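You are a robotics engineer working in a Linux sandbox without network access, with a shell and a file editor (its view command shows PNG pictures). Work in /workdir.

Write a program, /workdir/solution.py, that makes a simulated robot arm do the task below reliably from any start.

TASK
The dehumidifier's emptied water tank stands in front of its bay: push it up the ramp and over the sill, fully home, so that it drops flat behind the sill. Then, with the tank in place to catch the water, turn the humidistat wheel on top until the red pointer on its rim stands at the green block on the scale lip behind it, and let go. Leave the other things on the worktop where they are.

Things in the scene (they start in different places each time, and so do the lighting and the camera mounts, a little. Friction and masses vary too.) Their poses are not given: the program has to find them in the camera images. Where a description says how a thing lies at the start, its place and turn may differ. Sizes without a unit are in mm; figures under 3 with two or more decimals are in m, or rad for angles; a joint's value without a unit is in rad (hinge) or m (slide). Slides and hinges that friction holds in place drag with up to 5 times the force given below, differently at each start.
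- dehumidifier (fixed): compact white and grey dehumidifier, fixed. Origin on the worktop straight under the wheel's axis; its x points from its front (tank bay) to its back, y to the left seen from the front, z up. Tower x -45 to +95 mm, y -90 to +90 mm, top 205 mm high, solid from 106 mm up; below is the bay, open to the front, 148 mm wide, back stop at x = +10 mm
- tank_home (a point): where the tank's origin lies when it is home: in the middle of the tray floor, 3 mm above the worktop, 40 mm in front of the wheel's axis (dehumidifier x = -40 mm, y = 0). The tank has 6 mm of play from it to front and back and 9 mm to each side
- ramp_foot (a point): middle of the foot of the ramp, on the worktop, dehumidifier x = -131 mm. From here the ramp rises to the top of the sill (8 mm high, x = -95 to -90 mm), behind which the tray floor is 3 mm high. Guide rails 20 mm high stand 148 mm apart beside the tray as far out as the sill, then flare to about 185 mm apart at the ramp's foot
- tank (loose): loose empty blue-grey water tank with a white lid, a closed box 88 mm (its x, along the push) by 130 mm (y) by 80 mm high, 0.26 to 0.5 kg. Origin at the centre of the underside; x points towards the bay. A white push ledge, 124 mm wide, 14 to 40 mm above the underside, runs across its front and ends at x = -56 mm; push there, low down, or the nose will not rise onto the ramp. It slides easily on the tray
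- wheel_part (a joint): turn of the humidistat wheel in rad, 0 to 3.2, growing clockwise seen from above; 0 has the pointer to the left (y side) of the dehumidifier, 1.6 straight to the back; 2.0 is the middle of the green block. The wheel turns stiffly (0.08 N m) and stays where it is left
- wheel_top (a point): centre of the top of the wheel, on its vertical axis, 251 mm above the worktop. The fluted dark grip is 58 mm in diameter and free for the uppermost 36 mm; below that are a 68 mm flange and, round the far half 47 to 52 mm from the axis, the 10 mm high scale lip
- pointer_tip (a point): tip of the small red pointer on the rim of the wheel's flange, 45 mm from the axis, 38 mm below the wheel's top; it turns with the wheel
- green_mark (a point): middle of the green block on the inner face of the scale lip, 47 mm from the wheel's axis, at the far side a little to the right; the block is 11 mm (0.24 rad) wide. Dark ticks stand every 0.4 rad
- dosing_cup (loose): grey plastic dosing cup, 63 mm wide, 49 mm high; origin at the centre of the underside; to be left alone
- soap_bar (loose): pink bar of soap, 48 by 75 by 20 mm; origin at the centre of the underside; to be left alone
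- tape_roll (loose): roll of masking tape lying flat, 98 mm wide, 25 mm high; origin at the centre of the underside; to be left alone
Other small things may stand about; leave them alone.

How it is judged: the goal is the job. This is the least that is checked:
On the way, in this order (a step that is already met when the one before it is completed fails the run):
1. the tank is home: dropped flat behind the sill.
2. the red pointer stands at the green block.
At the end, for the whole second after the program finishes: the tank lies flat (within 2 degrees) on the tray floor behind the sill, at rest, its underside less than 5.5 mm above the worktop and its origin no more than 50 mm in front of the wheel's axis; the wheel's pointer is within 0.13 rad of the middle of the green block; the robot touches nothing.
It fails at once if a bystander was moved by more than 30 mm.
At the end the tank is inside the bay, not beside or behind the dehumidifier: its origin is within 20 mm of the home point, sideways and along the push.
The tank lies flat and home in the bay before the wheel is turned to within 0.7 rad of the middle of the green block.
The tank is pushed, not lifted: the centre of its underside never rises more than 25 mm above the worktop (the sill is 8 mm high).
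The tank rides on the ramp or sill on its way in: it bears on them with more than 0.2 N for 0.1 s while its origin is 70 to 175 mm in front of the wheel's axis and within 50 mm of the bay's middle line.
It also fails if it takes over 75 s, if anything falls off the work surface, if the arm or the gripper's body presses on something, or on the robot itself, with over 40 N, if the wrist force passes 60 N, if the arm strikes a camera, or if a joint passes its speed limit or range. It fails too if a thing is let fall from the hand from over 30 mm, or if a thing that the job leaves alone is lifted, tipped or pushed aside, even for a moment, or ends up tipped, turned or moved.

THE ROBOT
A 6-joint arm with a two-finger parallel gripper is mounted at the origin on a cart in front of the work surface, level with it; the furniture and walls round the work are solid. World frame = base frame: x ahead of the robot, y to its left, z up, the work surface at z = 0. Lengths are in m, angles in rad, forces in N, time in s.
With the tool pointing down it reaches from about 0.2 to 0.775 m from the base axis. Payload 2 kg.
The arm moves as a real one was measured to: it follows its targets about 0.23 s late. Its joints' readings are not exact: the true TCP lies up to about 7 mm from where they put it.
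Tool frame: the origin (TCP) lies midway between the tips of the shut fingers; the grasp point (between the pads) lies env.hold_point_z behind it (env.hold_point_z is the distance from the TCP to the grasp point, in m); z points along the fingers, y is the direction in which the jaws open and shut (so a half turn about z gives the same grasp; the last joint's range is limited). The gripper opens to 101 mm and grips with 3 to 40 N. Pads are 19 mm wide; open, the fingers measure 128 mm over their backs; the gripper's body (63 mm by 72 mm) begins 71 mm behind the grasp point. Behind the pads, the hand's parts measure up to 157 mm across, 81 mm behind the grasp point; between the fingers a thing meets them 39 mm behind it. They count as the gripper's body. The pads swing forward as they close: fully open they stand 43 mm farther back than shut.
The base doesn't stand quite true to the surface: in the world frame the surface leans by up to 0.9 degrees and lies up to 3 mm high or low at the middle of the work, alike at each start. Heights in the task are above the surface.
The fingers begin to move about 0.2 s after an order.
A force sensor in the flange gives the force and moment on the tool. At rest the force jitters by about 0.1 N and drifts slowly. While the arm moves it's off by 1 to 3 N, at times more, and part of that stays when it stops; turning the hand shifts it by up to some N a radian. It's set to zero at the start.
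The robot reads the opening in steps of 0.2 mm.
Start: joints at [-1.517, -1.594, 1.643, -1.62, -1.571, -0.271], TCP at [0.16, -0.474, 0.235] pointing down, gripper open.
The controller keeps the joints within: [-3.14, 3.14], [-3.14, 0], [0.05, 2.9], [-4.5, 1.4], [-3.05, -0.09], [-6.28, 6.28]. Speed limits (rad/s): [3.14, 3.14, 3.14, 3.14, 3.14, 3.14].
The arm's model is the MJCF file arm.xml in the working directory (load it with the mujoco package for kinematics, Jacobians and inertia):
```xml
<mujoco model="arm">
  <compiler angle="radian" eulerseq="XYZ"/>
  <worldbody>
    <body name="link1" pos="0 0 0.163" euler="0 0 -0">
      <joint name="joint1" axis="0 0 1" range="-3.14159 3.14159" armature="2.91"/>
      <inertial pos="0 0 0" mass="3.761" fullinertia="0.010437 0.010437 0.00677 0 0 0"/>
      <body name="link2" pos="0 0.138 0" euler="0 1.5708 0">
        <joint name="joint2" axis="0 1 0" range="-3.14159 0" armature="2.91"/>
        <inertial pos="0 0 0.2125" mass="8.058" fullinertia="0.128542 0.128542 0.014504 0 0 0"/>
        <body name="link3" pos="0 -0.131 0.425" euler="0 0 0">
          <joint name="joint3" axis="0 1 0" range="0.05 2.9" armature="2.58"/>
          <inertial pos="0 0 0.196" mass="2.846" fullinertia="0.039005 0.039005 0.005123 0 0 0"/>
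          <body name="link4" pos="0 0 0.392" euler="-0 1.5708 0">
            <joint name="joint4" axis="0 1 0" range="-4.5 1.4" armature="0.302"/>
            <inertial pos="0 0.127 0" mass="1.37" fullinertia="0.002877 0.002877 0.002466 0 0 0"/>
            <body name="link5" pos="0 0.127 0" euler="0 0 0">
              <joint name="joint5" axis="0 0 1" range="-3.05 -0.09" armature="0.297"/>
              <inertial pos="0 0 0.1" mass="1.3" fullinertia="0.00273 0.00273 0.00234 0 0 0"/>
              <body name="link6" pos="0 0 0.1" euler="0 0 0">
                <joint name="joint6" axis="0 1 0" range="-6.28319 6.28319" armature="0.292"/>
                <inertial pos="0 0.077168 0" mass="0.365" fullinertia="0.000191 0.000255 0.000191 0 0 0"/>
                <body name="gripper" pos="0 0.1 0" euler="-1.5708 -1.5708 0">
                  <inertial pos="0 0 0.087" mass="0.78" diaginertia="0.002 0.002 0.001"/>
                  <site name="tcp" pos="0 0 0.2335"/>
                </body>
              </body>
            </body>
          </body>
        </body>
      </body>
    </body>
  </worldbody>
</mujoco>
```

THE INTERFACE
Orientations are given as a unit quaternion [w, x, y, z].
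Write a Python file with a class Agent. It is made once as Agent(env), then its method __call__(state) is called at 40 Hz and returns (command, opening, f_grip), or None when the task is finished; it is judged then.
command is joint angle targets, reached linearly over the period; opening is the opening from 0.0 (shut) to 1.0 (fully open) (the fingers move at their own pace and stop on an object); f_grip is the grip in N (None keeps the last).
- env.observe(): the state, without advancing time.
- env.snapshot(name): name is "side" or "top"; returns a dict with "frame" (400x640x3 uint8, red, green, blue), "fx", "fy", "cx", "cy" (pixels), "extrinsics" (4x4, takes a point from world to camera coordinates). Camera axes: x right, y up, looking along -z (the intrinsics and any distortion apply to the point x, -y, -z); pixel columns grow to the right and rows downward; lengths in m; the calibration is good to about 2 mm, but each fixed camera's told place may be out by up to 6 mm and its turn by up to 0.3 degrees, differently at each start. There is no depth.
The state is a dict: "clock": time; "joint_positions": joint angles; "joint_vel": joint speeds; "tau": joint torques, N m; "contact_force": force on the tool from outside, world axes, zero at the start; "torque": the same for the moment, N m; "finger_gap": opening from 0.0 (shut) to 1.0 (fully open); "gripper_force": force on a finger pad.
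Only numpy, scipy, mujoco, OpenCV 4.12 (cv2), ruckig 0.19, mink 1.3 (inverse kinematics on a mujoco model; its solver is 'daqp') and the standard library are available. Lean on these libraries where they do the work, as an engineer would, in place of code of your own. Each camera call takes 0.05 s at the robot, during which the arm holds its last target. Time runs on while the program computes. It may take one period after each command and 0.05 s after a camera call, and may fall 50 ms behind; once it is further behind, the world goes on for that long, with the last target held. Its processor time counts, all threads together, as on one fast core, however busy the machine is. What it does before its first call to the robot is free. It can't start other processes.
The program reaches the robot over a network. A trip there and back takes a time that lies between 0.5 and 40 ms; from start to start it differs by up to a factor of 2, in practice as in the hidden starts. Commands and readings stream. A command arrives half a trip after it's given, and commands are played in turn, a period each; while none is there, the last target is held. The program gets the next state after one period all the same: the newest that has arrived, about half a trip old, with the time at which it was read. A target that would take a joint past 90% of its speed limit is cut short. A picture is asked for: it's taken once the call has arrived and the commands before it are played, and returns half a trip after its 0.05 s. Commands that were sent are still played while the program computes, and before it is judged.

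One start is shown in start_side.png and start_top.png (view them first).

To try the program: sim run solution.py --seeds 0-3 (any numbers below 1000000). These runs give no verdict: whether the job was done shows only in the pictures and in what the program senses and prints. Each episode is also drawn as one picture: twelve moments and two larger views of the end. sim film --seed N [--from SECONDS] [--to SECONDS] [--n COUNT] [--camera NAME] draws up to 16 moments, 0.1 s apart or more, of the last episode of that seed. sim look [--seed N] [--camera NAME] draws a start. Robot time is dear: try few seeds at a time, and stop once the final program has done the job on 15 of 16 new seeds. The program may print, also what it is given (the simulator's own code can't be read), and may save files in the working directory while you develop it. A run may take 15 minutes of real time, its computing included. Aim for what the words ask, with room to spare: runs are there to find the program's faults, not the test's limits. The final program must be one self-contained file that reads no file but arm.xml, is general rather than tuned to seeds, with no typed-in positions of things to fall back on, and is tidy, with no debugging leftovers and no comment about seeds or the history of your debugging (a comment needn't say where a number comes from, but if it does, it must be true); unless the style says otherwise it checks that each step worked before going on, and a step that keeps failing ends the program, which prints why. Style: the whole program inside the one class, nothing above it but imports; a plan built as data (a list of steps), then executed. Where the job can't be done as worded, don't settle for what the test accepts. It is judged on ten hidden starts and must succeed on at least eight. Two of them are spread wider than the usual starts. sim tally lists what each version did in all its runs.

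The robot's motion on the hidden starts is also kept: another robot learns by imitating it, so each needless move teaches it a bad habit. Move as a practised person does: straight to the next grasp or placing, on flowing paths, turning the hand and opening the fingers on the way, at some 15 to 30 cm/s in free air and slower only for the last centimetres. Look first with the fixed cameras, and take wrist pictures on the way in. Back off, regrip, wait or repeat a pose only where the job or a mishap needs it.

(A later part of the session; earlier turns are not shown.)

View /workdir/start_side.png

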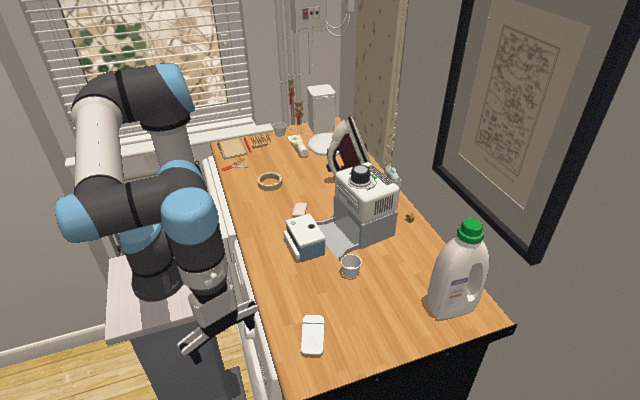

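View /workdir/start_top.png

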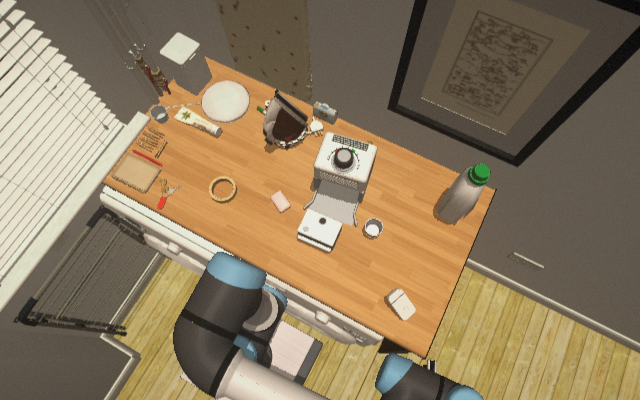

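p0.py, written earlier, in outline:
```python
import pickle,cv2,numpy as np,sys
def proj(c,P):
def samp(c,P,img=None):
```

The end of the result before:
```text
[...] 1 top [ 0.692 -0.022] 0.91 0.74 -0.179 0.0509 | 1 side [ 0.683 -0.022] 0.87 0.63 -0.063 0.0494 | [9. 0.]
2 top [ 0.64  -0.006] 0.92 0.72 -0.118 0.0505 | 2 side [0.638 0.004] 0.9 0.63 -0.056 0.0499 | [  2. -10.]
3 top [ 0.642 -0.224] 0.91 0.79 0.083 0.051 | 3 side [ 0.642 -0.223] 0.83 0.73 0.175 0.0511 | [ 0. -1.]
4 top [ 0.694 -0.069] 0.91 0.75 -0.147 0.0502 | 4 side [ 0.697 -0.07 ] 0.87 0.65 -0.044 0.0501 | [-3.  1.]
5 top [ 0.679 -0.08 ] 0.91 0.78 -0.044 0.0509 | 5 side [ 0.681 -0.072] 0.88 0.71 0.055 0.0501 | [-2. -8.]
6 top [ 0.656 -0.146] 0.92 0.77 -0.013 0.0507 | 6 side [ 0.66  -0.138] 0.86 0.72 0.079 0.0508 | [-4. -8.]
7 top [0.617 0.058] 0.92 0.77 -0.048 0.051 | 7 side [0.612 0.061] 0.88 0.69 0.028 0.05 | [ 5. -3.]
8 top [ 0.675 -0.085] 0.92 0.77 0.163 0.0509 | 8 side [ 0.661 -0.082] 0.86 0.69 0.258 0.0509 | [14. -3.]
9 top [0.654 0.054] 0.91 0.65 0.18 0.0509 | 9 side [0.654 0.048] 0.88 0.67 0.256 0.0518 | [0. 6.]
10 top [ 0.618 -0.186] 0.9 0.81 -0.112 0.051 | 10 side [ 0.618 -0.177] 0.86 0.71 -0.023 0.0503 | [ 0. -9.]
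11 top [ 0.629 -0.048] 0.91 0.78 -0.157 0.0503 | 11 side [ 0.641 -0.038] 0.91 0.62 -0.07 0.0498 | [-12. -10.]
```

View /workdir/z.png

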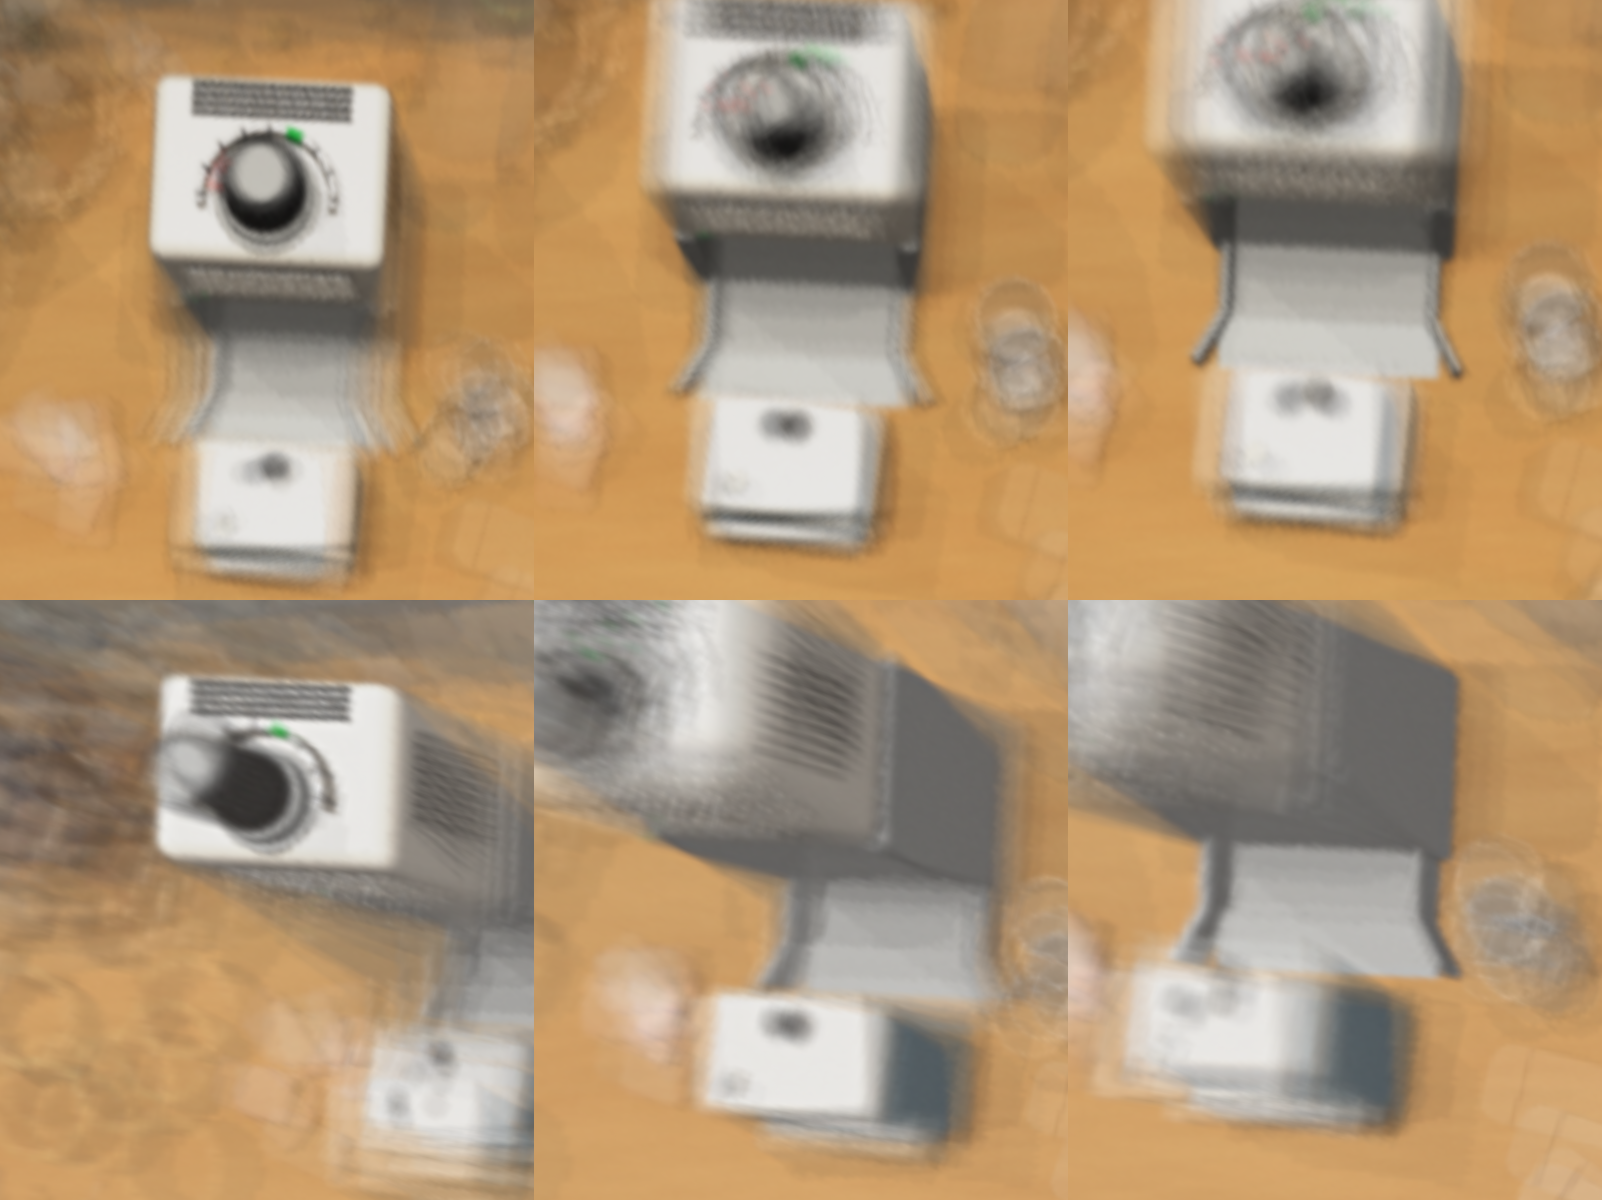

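```bash
cd /workdir; cat > k.py <<'E'
import mujoco,numpy as np
m=mujoco.MjModel.from_xml_path('arm.xml');d=mujoco.MjData(m)
d.qpos[:]=[-1.517, -1.594, 1.643, -1.62, -1.571, -0.271];mujoco.mj_forward(m,d)
print(d.site_xpos,d.site_xmat.reshape(3,3).round(3))
E
python k.py
cat > p1.py <<'E'
from p0 import *
from scipy.optimize import minimize
from scipy.ndimage import map_coordinates
import time
def place(o,P):
    c,s=np.cos(o[2]),np.sin(o[2]);return np.stack([o[0]+c*P[...,0]-s*P[...,1],o[1]+s*P[...,0]+c*P[...,1],P[...,2]],-1)
def val(c,img,P):
    uv=proj(c,P);return map_coordinates(img,[uv[...,1],uv[...,0]],order=1,mode='nearest')
r=.002
xs=np.arange(.35,.85,r);ys=np.arange(-.4,.4,r)
a=np.arange(-14,15)*r;R=np.hypot(*np.meshgrid(a,a));T=(R<.022).astype(np.float32);M=(R<.028).astype(np.float32)
ang=np.linspace(0,2*np.pi,40,endpoint=False)
ring=lambda r,z:np.c_[r*np.cos(ang),r*np.sin(ang),ang*0+z]
out={k:[] for k in range(6)}
for i in range(12):
    d=pickle.load(open(f'data/s{i}.pkl','rb'));res=[]
    for n in('top','side'):
        c=d[n];gr=c['frame'].astype(np.float32).mean(-1);g=samp(c,grid(xs,ys,.251),gr)
        m=np.nan_to_num(cv2.matchTemplate(g,T,cv2.TM_CCOEFF_NORMED,mask=M),posinf=0)
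        k=np.unravel_index(m.argmax(),m.shape);p=np.array([xs[k[0]+14],ys[k[1]+14]])
        f=lambda x:-(val(c,gr,place((x[0],x[1],0),ring(x[2]-.002,.251)))-val(c,gr,place((x[0],x[1],0),ring(x[2]+.002,.251)))).mean()
        x0=np.r_[p,.022];o=minimize(f,x0,method='Nelder-Mead',options=dict(initial_simplex=x0+np.vstack([np.zeros(3),np.eye(3)*.001]),xatol=5e-5,fatol=1)).x;p=o[:2]
        b=np.arange(-.06,.06,.001);G=grid(b,b,.215,(*p,0));im=samp(c,G).astype(float);w=np.clip(im[...,1]-np.maximum(im[...,0],im[...,2])-15,0,None)
        gp=(G*w[...,None]).sum((0,1))/w.sum()
        yaw=np.arctan2(*(gp[:2]-p)[::-1])+.4
        # yaw from long edges
        t=np.linspace(-1,1,30)
        def seg(a,b):a,b=np.array(a),np.array(b);return (a+b)/2+t[:,None]*(b-a)/2
        def sc(y):
            tot=0
            for S,N in[(seg((-.045,-.07,.205),(-.045,.07,.205)),(1,0,0)),(seg((.095,-.07,.205),(.095,.07,.205)),(1,0,0)),(seg((-.03,.09,.205),(.08,.09,.205)),(0,1,0)),(seg((-.03,-.09,.205),(.08,-.09,.205)),(0,1,0))]:
                P=S[None]+np.arange(-.012,.012,.001)[:,None,None]*np.array(N)
                v=val(c,c['frame'][...,2].astype(float),place((*p,y),P)).mean(1);tot+=(np.diff(v)**2).sum()
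            return tot
        yy=yaw+np.arange(-.12,.12,.004);y2=yy[np.argmax([sc(y) for y in yy])]
        res.append((p,y2));print(i,n,o.round(4),yaw.round(3),y2.round(3),(yaw-y2).round(3),np.hypot(*(gp[:2]-p)).round(4),end=' | ')
    print()
    for j,n in enumerate(('top','side')):
      for k,z in enumerate((.215,.02,.0)):
        out[j*3+k].append(samp(d[n],grid(np.arange(.12,-.18,-.0005),np.arange(.15,-.15,-.0005),z,(*res[j][0],(res[0][1]+res[1][1])/2))))
o=[np.mean(out[k],0) for k in range(6)]
for im in o: im[240,:]=im[:,300]=(0,0,255)
cv2.imwrite('z.png',np.vstack([np.hstack(o[:3]),np.hstack(o[3:])])[...,::-1].astype(np.uint8))
E
python p1.py
```

View /workdir/z.png

```text
[[ 0.15964062 -0.47383757  0.23520352]] [[ 0.319 -0.948 -0.   ]
 [-0.948 -0.319 -0.   ]
 [ 0.     0.    -1.   ]]
0 top [ 0.6282 -0.0539  0.021 ] 0.211 0.195 0.016 0.049 | 0 side [ 0.6339 -0.0659  0.0207] 0.219 0.195 0.024 0.05 | 
1 top [ 0.6925 -0.0225  0.0213] -0.229 -0.217 -0.012 0.0492 | 1 side [ 0.6829 -0.0214  0.0208] -0.19 -0.214 0.024 0.0498 | 
2 top [ 0.6401 -0.0061  0.021 ] -0.168 -0.18 0.012 0.0494 | 2 side [0.6382 0.0039 0.0213] -0.172 -0.18 0.008 0.05 | 
3 top [ 0.6424 -0.224   0.0211] 0.043 0.043 -0.0 0.0491 | 3 side [ 0.6429 -0.2222  0.0207] 0.06 0.032 0.028 0.0494 | 
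4 top [ 0.6939 -0.0693  0.0211] -0.191 -0.187 -0.004 0.0489 | 4 side [ 0.6977 -0.0696  0.0208] -0.167 -0.187 0.02 0.0495 | 
5 top [ 0.6793 -0.0804  0.0209] -0.087 -0.087 -0.0 0.0492 | 5 side [ 0.681  -0.0715  0.0212] -0.064 -0.096 0.032 0.0499 | 
6 top [ 0.6558 -0.146   0.021 ] -0.054 -0.05 -0.004 0.0496 | 6 side [ 0.6601 -0.1376  0.0208] -0.034 -0.058 0.024 0.0502 | 
7 top [0.6176 0.0584 0.0211] -0.111 -0.115 0.004 0.0497 | 7 side [0.6127 0.0611 0.0208] -0.102 -0.122 0.02 0.0495 | 
8 top [ 0.6754 -0.0847  0.0211] 0.114 0.122 -0.008 0.0492 | 8 side [ 0.6612 -0.082   0.0209] 0.148 0.128 0.02 0.0495 | 
9 top [0.6546 0.0541 0.0211] 0.127 0.127 -0.0 0.0491 | 9 side [0.6542 0.0479 0.0208] 0.145 0.121 0.024 0.0506 | 
10 top [ 0.6188 -0.1861  0.021 ] -0.16 -0.156 -0.004 0.0491 | 10 side [ 0.6186 -0.1766  0.0209] -0.137 -0.157 0.02 0.0497 | 
11 top [ 0.6293 -0.048   0.021 ] -0.21 -0.206 -0.004 0.049 | 11 side [ 0.6412 -0.0376  0.0212] -0.194 -0.202 0.008 0.05 |
```

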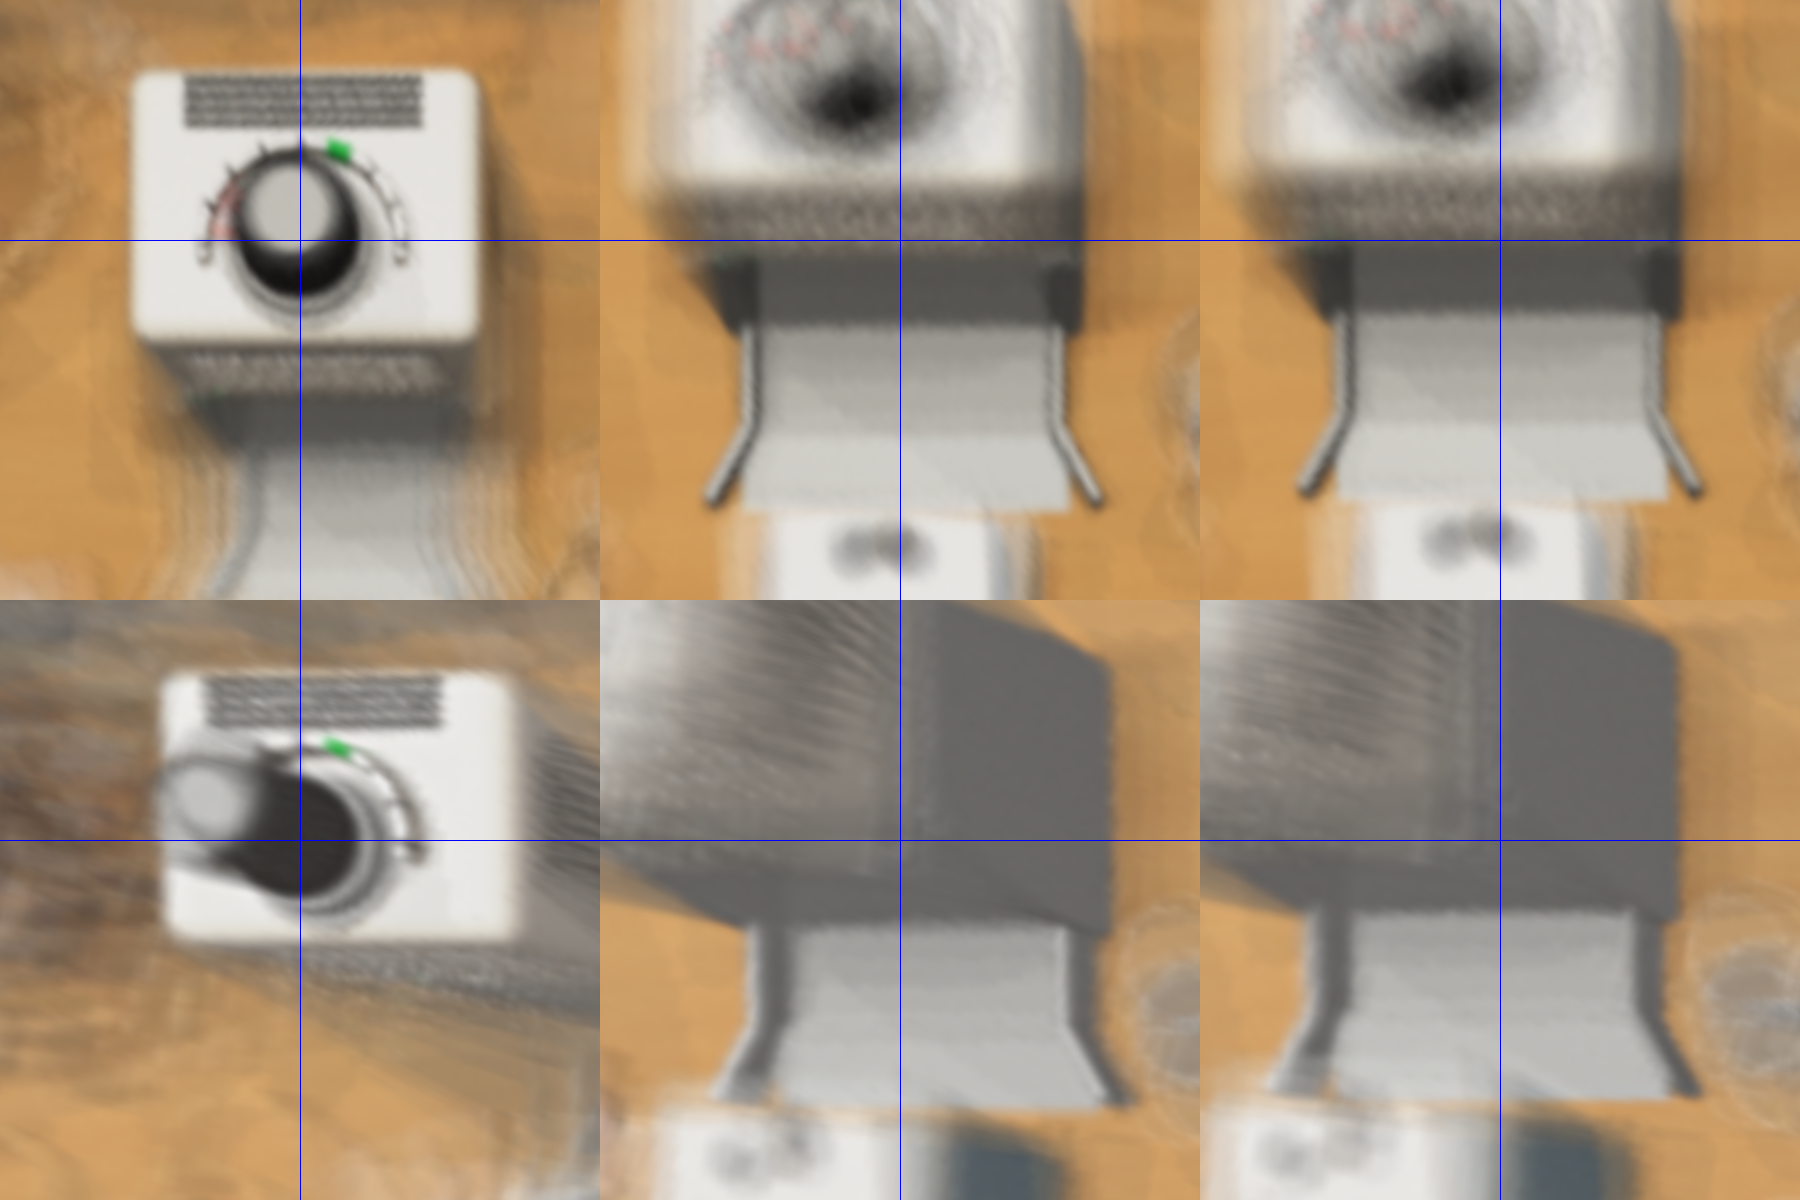

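```bash
cd /workdir; cat > solution.py <<'E'
import cv2
import mink
import mujoco
import numpy as np
from scipy.ndimage import gaussian_filter1d, map_coordinates
from scipy.optimize import minimize
from scipy.spatial.transform import Rotation


class Agent:
    """Pushes the dehumidifier's tank home, then sets the humidistat wheel to green.

    A frame is (x, y, yaw) on the worktop. A hand pose is (x, y, z, yaw, tilt) of the
    TCP: the jaws open across the heading yaw, and tilt points the fingers along it.
    """

    DT = 0.025
    CAMERAS = ("top", "side")

    # Dehumidifier, in its own frame.
    TOWER_X, TOWER_Y, TOWER_Z = (-0.045, 0.095), 0.090, 0.205
    SILL_X, STOP_X, TRAY_Z = (-0.095, -0.090), 0.010, 0.003
    WHEEL_Z, GRIP_RADIUS, CAP_RADIUS, MARK_Z = 0.251, 0.029, 0.021, 0.215
    WHEEL_BACK, WHEEL_GREEN = 1.6, 2.0

    # Tank, in its own frame.
    TANK_X, TANK_Y, TANK_Z, LEDGE_X = 0.044, 0.065, 0.080, -0.056

    # Hand.
    MAX_GAP, PAD_HALF_WIDTH = 0.101, 0.0095
    PAD_RETREAT = 0.011     # how far the fingertips stand behind the TCP at a 60 mm gap
    PUSH_GAP, PUSH_TILT, PUSH_HEIGHT = 0.060, 0.2, 0.023
    WHEEL_GAP, GRASP_DEPTH = 0.090, 0.024
    LIGHT_GRIP, FIRM_GRIP = 8.0, 40.0

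    # Speeds.
    TRAVEL, NEAR, PUSH, CREEP, TURN = 0.28, 0.10, 0.08, 0.015, 1.0

    class StepFailed(Exception):
        """A step did not have the result it should."""

    def __init__(self, env):
        self.env = env
        model = mujoco.MjModel.from_xml_path("arm.xml")
        self.ik, self.fk = mink.Configuration(model), mink.Configuration(model)
        self.ik_task = mink.FrameTask("tcp", "site", position_cost=1.0, orientation_cost=0.3)
        self.ik_limits = [mink.ConfigurationLimit(model)]

        self.state = env.observe()
        self.ik.update(np.array(self.state["joint_positions"]))
        self.target = self.hand_pose()
        self.gap, self.grip = self.MAX_GAP, self.FIRM_GRIP
        self.force_zero = np.zeros(3)
        self.program = self.execute([
            {"name": "find the dehumidifier and the tank", "do": self.survey},
            {"name": "push the tank home", "do": self.push_tank},
            {"name": "reach for the wheel", "do": self.reach_wheel},
            {"name": "grasp the wheel", "do": self.grasp_wheel},
            {"name": "turn the wheel", "do": self.turn_wheel},
            {"name": "let go", "do": self.let_go},
        ])

    def __call__(self, state):
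        self.state = state
        pose = next(self.program, None)
        if pose is None:
            return None
        self.target = np.array(pose)
        return self.solve_ik(self.target), self.gap / self.MAX_GAP, self.grip

    def execute(self, plan):
        for step in plan:
            self.step = step["name"]
            try:
                yield from step["do"]() or ()
            except self.StepFailed as why:
                print(step["name"], why)
                return

    # ------------------------------------------------------------------ steps

    def survey(self):
        views = {name: self.env.snapshot(name) for name in self.CAMERAS}
        self.seen = self.find_dehumidifier(views)
        self.unit = np.mean(list(self.seen.values()), axis=0)
        self.tank = self.find_tank(views)
        self.wheel = self.find_pointer(views["top"], self.seen["top"])
        print(self.unit.round(4), self.tank.round(4), self.wheel)

    def push_pose(self, tank, back=0.0):
        """Hand pose with both fingertips `back` short of the ledge of a tank at `tank`."""
        sin, cos = np.sin(self.PUSH_TILT), np.cos(self.PUSH_TILT)
        x = self.LEDGE_X - back - self.PAD_HALF_WIDTH * cos + self.PAD_RETREAT * sin
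        z = self.PUSH_HEIGHT - self.PAD_RETREAT * cos
        point = self.place(self.unit, self.place(tank, np.array([x, 0.0, z])))
        return np.r_[point, self.unit[2] + tank[2], self.PUSH_TILT]

    def push_tank(self):
        self.gap = self.PUSH_GAP
        behind = self.push_pose(self.tank, back=0.025)
        above = self.push_pose(self.tank, back=0.05) + [0, 0, 0.16, 0, 0]
        halfway = (self.target + above) / 2
        halfway[2] = self.target[2]
        swing = self.bezier([self.target, halfway, above, behind])
        stop_x = self.STOP_X - self.TANK_X
        route = [(pose, self.TRAVEL if pose[2] > 0.06 else self.NEAR) for pose in swing] + [
            (self.push_pose(self.tank), self.PUSH),
            (self.push_pose((self.SILL_X[0] - self.TANK_X, 0, 0)), self.PUSH),
            (self.push_pose((stop_x - 0.015, 0, 0)), self.PUSH),
            (self.push_pose((stop_x + 0.02, 0, 0)), self.CREEP)]
        ahead = self.place((0, 0, self.unit[2]), np.array([1.0, 0, 0]))
        for pose in self.trajectory(route):
            if -self.force() @ ahead > 14:
                break
            yield pose
        else:
            raise self.StepFailed("no back stop")
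        self.short = (self.push_pose((stop_x, 0, 0)) - self.hand_pose())[:3] @ ahead
        print("short", self.short)
        self.target = self.hand_pose()

    def wheel_pose(self, x=0.0, z=0.0):
        height = self.WHEEL_Z - self.GRASP_DEPTH - self.PAD_RETREAT
        return np.r_[self.place(self.unit, np.array([x - self.short, 0, height + z])), self.unit[2], 0]

    def reach_wheel(self):
        clear = self.target + np.r_[self.place((0, 0, self.unit[2]), np.array([-0.012, 0, 0.004])), 0, 0]
        swing = self.bezier([clear, self.wheel_pose(-0.14, -0.05), self.wheel_pose(-0.14, 0.07),
                             self.wheel_pose(0, 0.08), self.wheel_pose()])
        route = [(clear, self.NEAR)] + [(pose, self.TRAVEL) for pose in swing[:-2]]
        route += [(pose, self.NEAR) for pose in swing[-2:]]
        for pose in self.trajectory(route):
            if pose[2] > 0.1:
                self.gap = self.WHEEL_GAP
            yield pose
        for _ in range(12):
            yield self.target

    def grasp_wheel(self):
        self.force_zero = np.array(self.state["contact_force"])
        self.gap, self.grip = 0.0, self.LIGHT_GRIP
        for _ in range(50):
            yield self.target
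        across = self.place((0, 0, self.unit[2]), np.array([0, 1.0, 0]))
        shift = np.sign(self.force() @ across) * (self.state["finger_gap"] * self.MAX_GAP - 2 * self.GRIP_RADIUS) / 2
        print("shift", shift)
        goal = self.target + np.r_[shift * across, 0, 0]
        for _ in range(40):
            yield goal
        self.grip = self.FIRM_GRIP
        for _ in range(20):
            yield goal

    def turn_wheel(self):
        goal = self.target - [0, 0, 0, self.WHEEL_GREEN - self.wheel, 0]
        offset = np.zeros(5)
        for pose in self.trajectory([(goal, 0.07)]):
            offset[:2] += self.force()[:2] * 1e-4 * self.DT
            yield pose + offset
        for _ in range(16):
            yield self.target
        print("side", self.find_pointer(self.env.snapshot("side"), self.seen["side"]))

    def let_go(self):
        self.gap = self.WHEEL_GAP
        for _ in range(30):
            yield self.target
        yield from self.trajectory([(self.target + [0, 0, 0.04, 0, 0], self.NEAR)])

    # ----------------------------------------------------------------- motion

    def hand_pose(self):
        """The hand's pose according to the joint readings."""
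        self.fk.update(np.array(self.state["joint_positions"]))
        tcp = self.fk.get_transform_frame_to_world("tcp", "site")
        axes = tcp.rotation().as_matrix()
        yaw = np.arctan2(axes[0, 1], -axes[1, 1])
        return np.r_[tcp.translation(), yaw, np.arcsin(axes[2, 0])]

    def solve_ik(self, pose):
        turn = Rotation.from_euler("ZYX", [pose[3], -pose[4], np.pi]).as_matrix()
        self.ik_task.set_target(mink.SE3.from_rotation_and_translation(mink.SO3.from_matrix(turn), pose[:3]))
        for _ in range(2):
            velocity = mink.solve_ik(self.ik, [self.ik_task], self.DT, "daqp", damping=1e-5, limits=self.ik_limits)
            self.ik.integrate_inplace(velocity, self.DT)
        return self.ik.q

    def force(self):
        return np.array(self.state["contact_force"]) - self.force_zero

    @staticmethod
    def bezier(controls, count=30):
        """Poses along a Bezier curve, without its first."""
        t = np.linspace(0, 1, count + 1)[1:, None, None]
        points = np.array(controls)[None]
        while points.shape[1] > 1:
            points = (1 - t) * points[:, :-1] + t * points[:, 1:]
        return points[:, 0]

    def trajectory(self, route, blend=0.1):
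        """One pose per period along a list of (pose, speed), corners and ends blended."""
        poses = np.array([self.target] + [pose for pose, _ in route])
        steps = np.diff(poses, axis=0)
        spans = np.maximum(np.linalg.norm(steps[:, :3], axis=1) / [speed for _, speed in route],
                           np.abs(steps[:, 3:]).max(axis=1) / self.TURN)
        knots = np.r_[0, np.cumsum(spans)]
        times = np.arange(-2.5 * blend, knots[-1] + 2.5 * blend + self.DT, self.DT)
        path = np.column_stack([np.interp(times, knots, column) for column in poses.T])
        return gaussian_filter1d(path, blend / self.DT, axis=0, mode="nearest", truncate=2.5)

    # ----------------------------------------------------------------- vision

    @staticmethod
    def place(frame, points):
        """Points given in `frame`, expressed in the frame's parent."""
        cos, sin = np.cos(frame[2]), np.sin(frame[2])
        return points @ np.array([[cos, sin, 0], [-sin, cos, 0], [0, 0, 1]]) + [frame[0], frame[1], 0]

    @staticmethod
    def plane(xs, ys, z):
        return np.stack(np.broadcast_arrays(xs[:, None], ys[None], z), axis=-1)

    @staticmethod
    def sample(view, image, points):
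        """Values of a one-channel image of `view` where the world points appear."""
        x, y, z = np.moveaxis(points @ view["extrinsics"][:3, :3].T + view["extrinsics"][:3, 3], -1, 0)
        pixels = [view["cy"] + view["fy"] * y / z, view["cx"] - view["fx"] * x / z]
        return map_coordinates(image, pixels, order=1, mode="nearest")

    @staticmethod
    def tint(view, channel, floor):
        """By how much one colour channel exceeds both others, beyond `floor`."""
        colours = list(cv2.split(view["frame"]))
        own = colours.pop(channel)
        return np.maximum(cv2.subtract(own, cv2.max(*colours)).astype(np.float32) - floor, 0)

    @staticmethod
    def climb(score, start, steps):
        """The local maximum of `score` next to `start`, and its value."""
        simplex = np.vstack([np.zeros(len(steps)), np.eye(len(steps))])
        best = minimize(lambda u: -score(start + u * steps), simplex[0], method="Nelder-Mead",
                        options={"initial_simplex": simplex, "xatol": 0.05, "fatol": np.inf})
        return start + best.x * steps, -best.fun

    def bearing(self, view, image, frame, outer):
        """Direction in `frame` of the blob in `image` that lies round the wheel, or None."""
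        span = np.arange(-outer, outer, 0.001)
        points = self.plane(span, span, self.MARK_Z)
        radius = np.hypot(points[..., 0], points[..., 1])
        points = points[(radius > self.GRIP_RADIUS) & (radius < outer)]
        weights = self.sample(view, image, self.place(frame, points))
        if weights.sum() < 60:
            return None
        near = np.linalg.norm(points - points[weights.argmax()], axis=1) < 0.014
        x, y, _ = weights[near] @ points[near]
        return np.arctan2(y, x)

    def find_dehumidifier(self, views):
        """The dehumidifier's frame as each camera sees it."""
        cell = 0.003
        xs, ys = np.arange(0.3, 0.9, cell), np.arange(-0.5, 0.5, cell)
        radius = np.hypot(*np.mgrid[-9:10, -9:10]) * cell
        cap = (radius < self.CAP_RADIUS).astype(np.float32)
        mask = (radius < self.GRIP_RADIUS - 0.001).astype(np.float32)
        grid = self.plane(xs, ys, self.WHEEL_Z)
        greys, greens, matches = {}, {}, {}
        for name, view in views.items():
            greys[name] = cv2.cvtColor(view["frame"], cv2.COLOR_RGB2GRAY).astype(np.float32)
            greens[name] = self.tint(view, 1, 15)
            flat = self.sample(view, greys[name], grid)
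            match = cv2.matchTemplate(flat, cap, cv2.TM_CCOEFF_NORMED, mask=mask)
            matches[name] = np.pad(np.nan_to_num(match, posinf=0, neginf=0), 9)
        agreed = sum(cv2.dilate(match, np.ones((11, 11))) for match in matches.values())
        best = grid.reshape(-1, 3)[agreed.argmax()]
        near = np.linalg.norm(grid - best, axis=-1) < 0.03

        frames = {}
        angles = np.linspace(0, 2 * np.pi, 40, endpoint=False)
        rim = np.array([[(r * np.cos(a), r * np.sin(a), self.WHEEL_Z) for a in angles]
                        for r in (self.CAP_RADIUS - 0.002, self.CAP_RADIUS + 0.002)])
        for name, view in views.items():
            def rim_contrast(centre):
                inside, outside = self.sample(view, greys[name], rim + np.r_[centre, 0])
                return np.mean(inside - outside)
            centre, contrast = self.climb(rim_contrast, grid[near][matches[name][near].argmax(), :2], [0.001] * 2)
            green = self.bearing(view, greens[name], (*centre, 0), 0.06)
            if contrast < 25 or green is None:
                raise self.StepFailed(f"the {name} camera shows no wheel with a green block")
            yaw = green + self.WHEEL_GREEN - self.WHEEL_BACK
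            frames[name] = np.r_[centre, self.square_to_tower(view, centre, yaw)]
        return frames

    def square_to_tower(self, view, centre, yaw):
        """The heading near `yaw` at which the four top edges of the tower look sharpest."""
        across = np.arange(-0.012, 0.012, 0.001)
        xs, ys = np.linspace(-0.03, 0.08, 25), np.linspace(-0.07, 0.07, 25)
        bands = np.array([self.plane(x + across, ys, self.TOWER_Z) for x in self.TOWER_X] +
                         [self.plane(xs, y + across, self.TOWER_Z).swapaxes(0, 1)
                          for y in (-self.TOWER_Y, self.TOWER_Y)])
        blue = view["frame"][..., 2].astype(np.float32)
        yaws = yaw + np.arange(-0.1, 0.1, 0.005)
        profiles = [self.sample(view, blue, self.place((*centre, a), bands)).mean(axis=2) for a in yaws]
        return yaws[np.argmax(np.sum(np.diff(profiles) ** 2, axis=(1, 2)))]

    def lid_outline(self, margin, z):
        """Points just inside and just outside the edges of the tank's lid."""
        t = np.linspace(-0.85, 0.85, 14)
        return np.array([[(side * (self.TANK_X + m), u * self.TANK_Y, z) for side in (-1, 1) for u in t] +
                         [(u * self.TANK_X, side * (self.TANK_Y + m), z) for side in (-1, 1) for u in t]
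                         for m in (-margin, margin)])

    def find_tank(self, views):
        """The tank's frame in the dehumidifier's frame, from the outline of its white lid."""
        blues = {name: view["frame"][..., 2].astype(np.float32) for name, view in views.items()}

        def contrast(points):
            total = 0
            for name, view in views.items():
                values = self.sample(view, blues[name], self.place(self.seen[name], points))
                step = values[..., 0, :] - values[..., 1, :]
                total += np.mean(np.tanh(step / 100), axis=-1) / len(views)
            return total

        shifts = self.plane(np.arange(-0.30, -0.03, 0.007), np.arange(-0.07, 0.071, 0.007), 0.0).reshape(-1, 3)
        yaws = np.arange(-0.45, 0.46, 0.09)
        coarse = self.lid_outline(0.006, self.TANK_Z)[:, ::2]
        scores = np.array([contrast(self.place((0, 0, yaw), coarse) + shifts[:, None, None]) for yaw in yaws])
        i, j = np.unravel_index(scores.argmax(), scores.shape)
        fine = self.lid_outline(0.003, self.TANK_Z)
        tank, score = self.climb(lambda frame: contrast(self.place(frame, fine)),
                                 np.r_[shifts[j, :2], yaws[i]], [0.003, 0.003, 0.04])
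        self.tank_score = score
        if score < 0.3:
            raise self.StepFailed("the cameras show no tank in front of the bay")
        return tank

    def find_pointer(self, view, frame):
        """The wheel's turn as read from the red pointer, or None if that is hidden."""
        bearing = self.bearing(view, self.tint(view, 0, 25), frame, 0.05)
        return None if bearing is None else self.WHEEL_BACK - bearing
E
cat > tp.py <<'E'
import pickle,glob,time,numpy as np,cv2,sys
from solution import Agent
from p0 import proj
cv2.setNumThreads(1)
class Env:
    def __init__(s,d):s.d=d
    def observe(s):return s.d['st']
    def snapshot(s,n):return s.d[n]
ims=[]
for i in range(12):
    d=pickle.load(open(f'data/s{i}.pkl','rb'));a=Agent(Env(d));t=time.process_time();a.survey();print('   ',round(time.process_time()-t,2),round(a.tank_score,2))
    row=[]
    for n in('top','side'):
        P=np.array([(x*.044,y*.065,.08) for x,y in((1,1),(1,-1),(-1,-1),(-1,1))]);uv=proj(d[n],a.place(a.seen[n],a.place(a.tank,P)))
        u,v=uv.mean(0).astype(int)-32;im=cv2.resize(d[n]['frame'][v:v+64,u:u+64,::-1],None,fx=5,fy=5,interpolation=cv2.INTER_CUBIC)
        cv2.polylines(im,[((uv-(u,v)+.5)*5).astype(np.int32)],True,(0,0,255),1);row.append(im)
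    ims.append(np.hstack(row))
cv2.imwrite('z.png',np.vstack([np.hstack(ims[k*3:k*3+3]) for k in range(4)]))
E
OMP_NUM_THREADS=1 python tp.py
```

View /workdir/z.png

```text
[ 0.631  -0.0599  0.2015] [-0.194  -0.0035 -0.0253] 0.5264114997073406
    0.11 0.7
[ 0.6875 -0.022  -0.211 ] [-0.188   0.0111  0.0608] 0.5412914076439344
    0.11 0.67
[ 0.6392 -0.001  -0.1763] [-0.1919  0.0049 -0.1291] 0.33213425898089666
    0.11 0.59
[ 0.6427 -0.2232  0.04  ] [-0.1966 -0.0038 -0.0917] 0.6753276881918351
    0.1 0.71
[ 0.6958 -0.0695 -0.1854] [-0.1898 -0.0058 -0.0654] 0.79217150650525
    0.1 0.62
[ 0.6801 -0.0759 -0.0906] [-0.1962 -0.0042 -0.1107] 0.14450966413360855
    0.1 0.55
[ 0.658  -0.1419 -0.0559] [-0.188   0.0009 -0.0406] 0.6373422880850085
    0.1 0.59
[ 0.6151  0.0596 -0.1221] [-0.1938  0.0077  0.0791] 0.7281026694734603
    0.1 0.65
[ 0.6683 -0.0834  0.1225] [-0.1902  0.0106  0.1084] 0.11605824724208058
    0.11 0.7
[0.6545 0.0509 0.1206] [-0.1893 -0.0055 -0.0261] 0.17012706181656845
    0.11 0.55
[ 0.6187 -0.1814 -0.156 ] [-0.1925 -0.0129  0.0879] 0.43270451726806325
    0.11 0.55
[ 0.6352 -0.0428 -0.2029] [-0.1949  0.0118 -0.0854] 0.8608614270902486
    0.11 0.6
```

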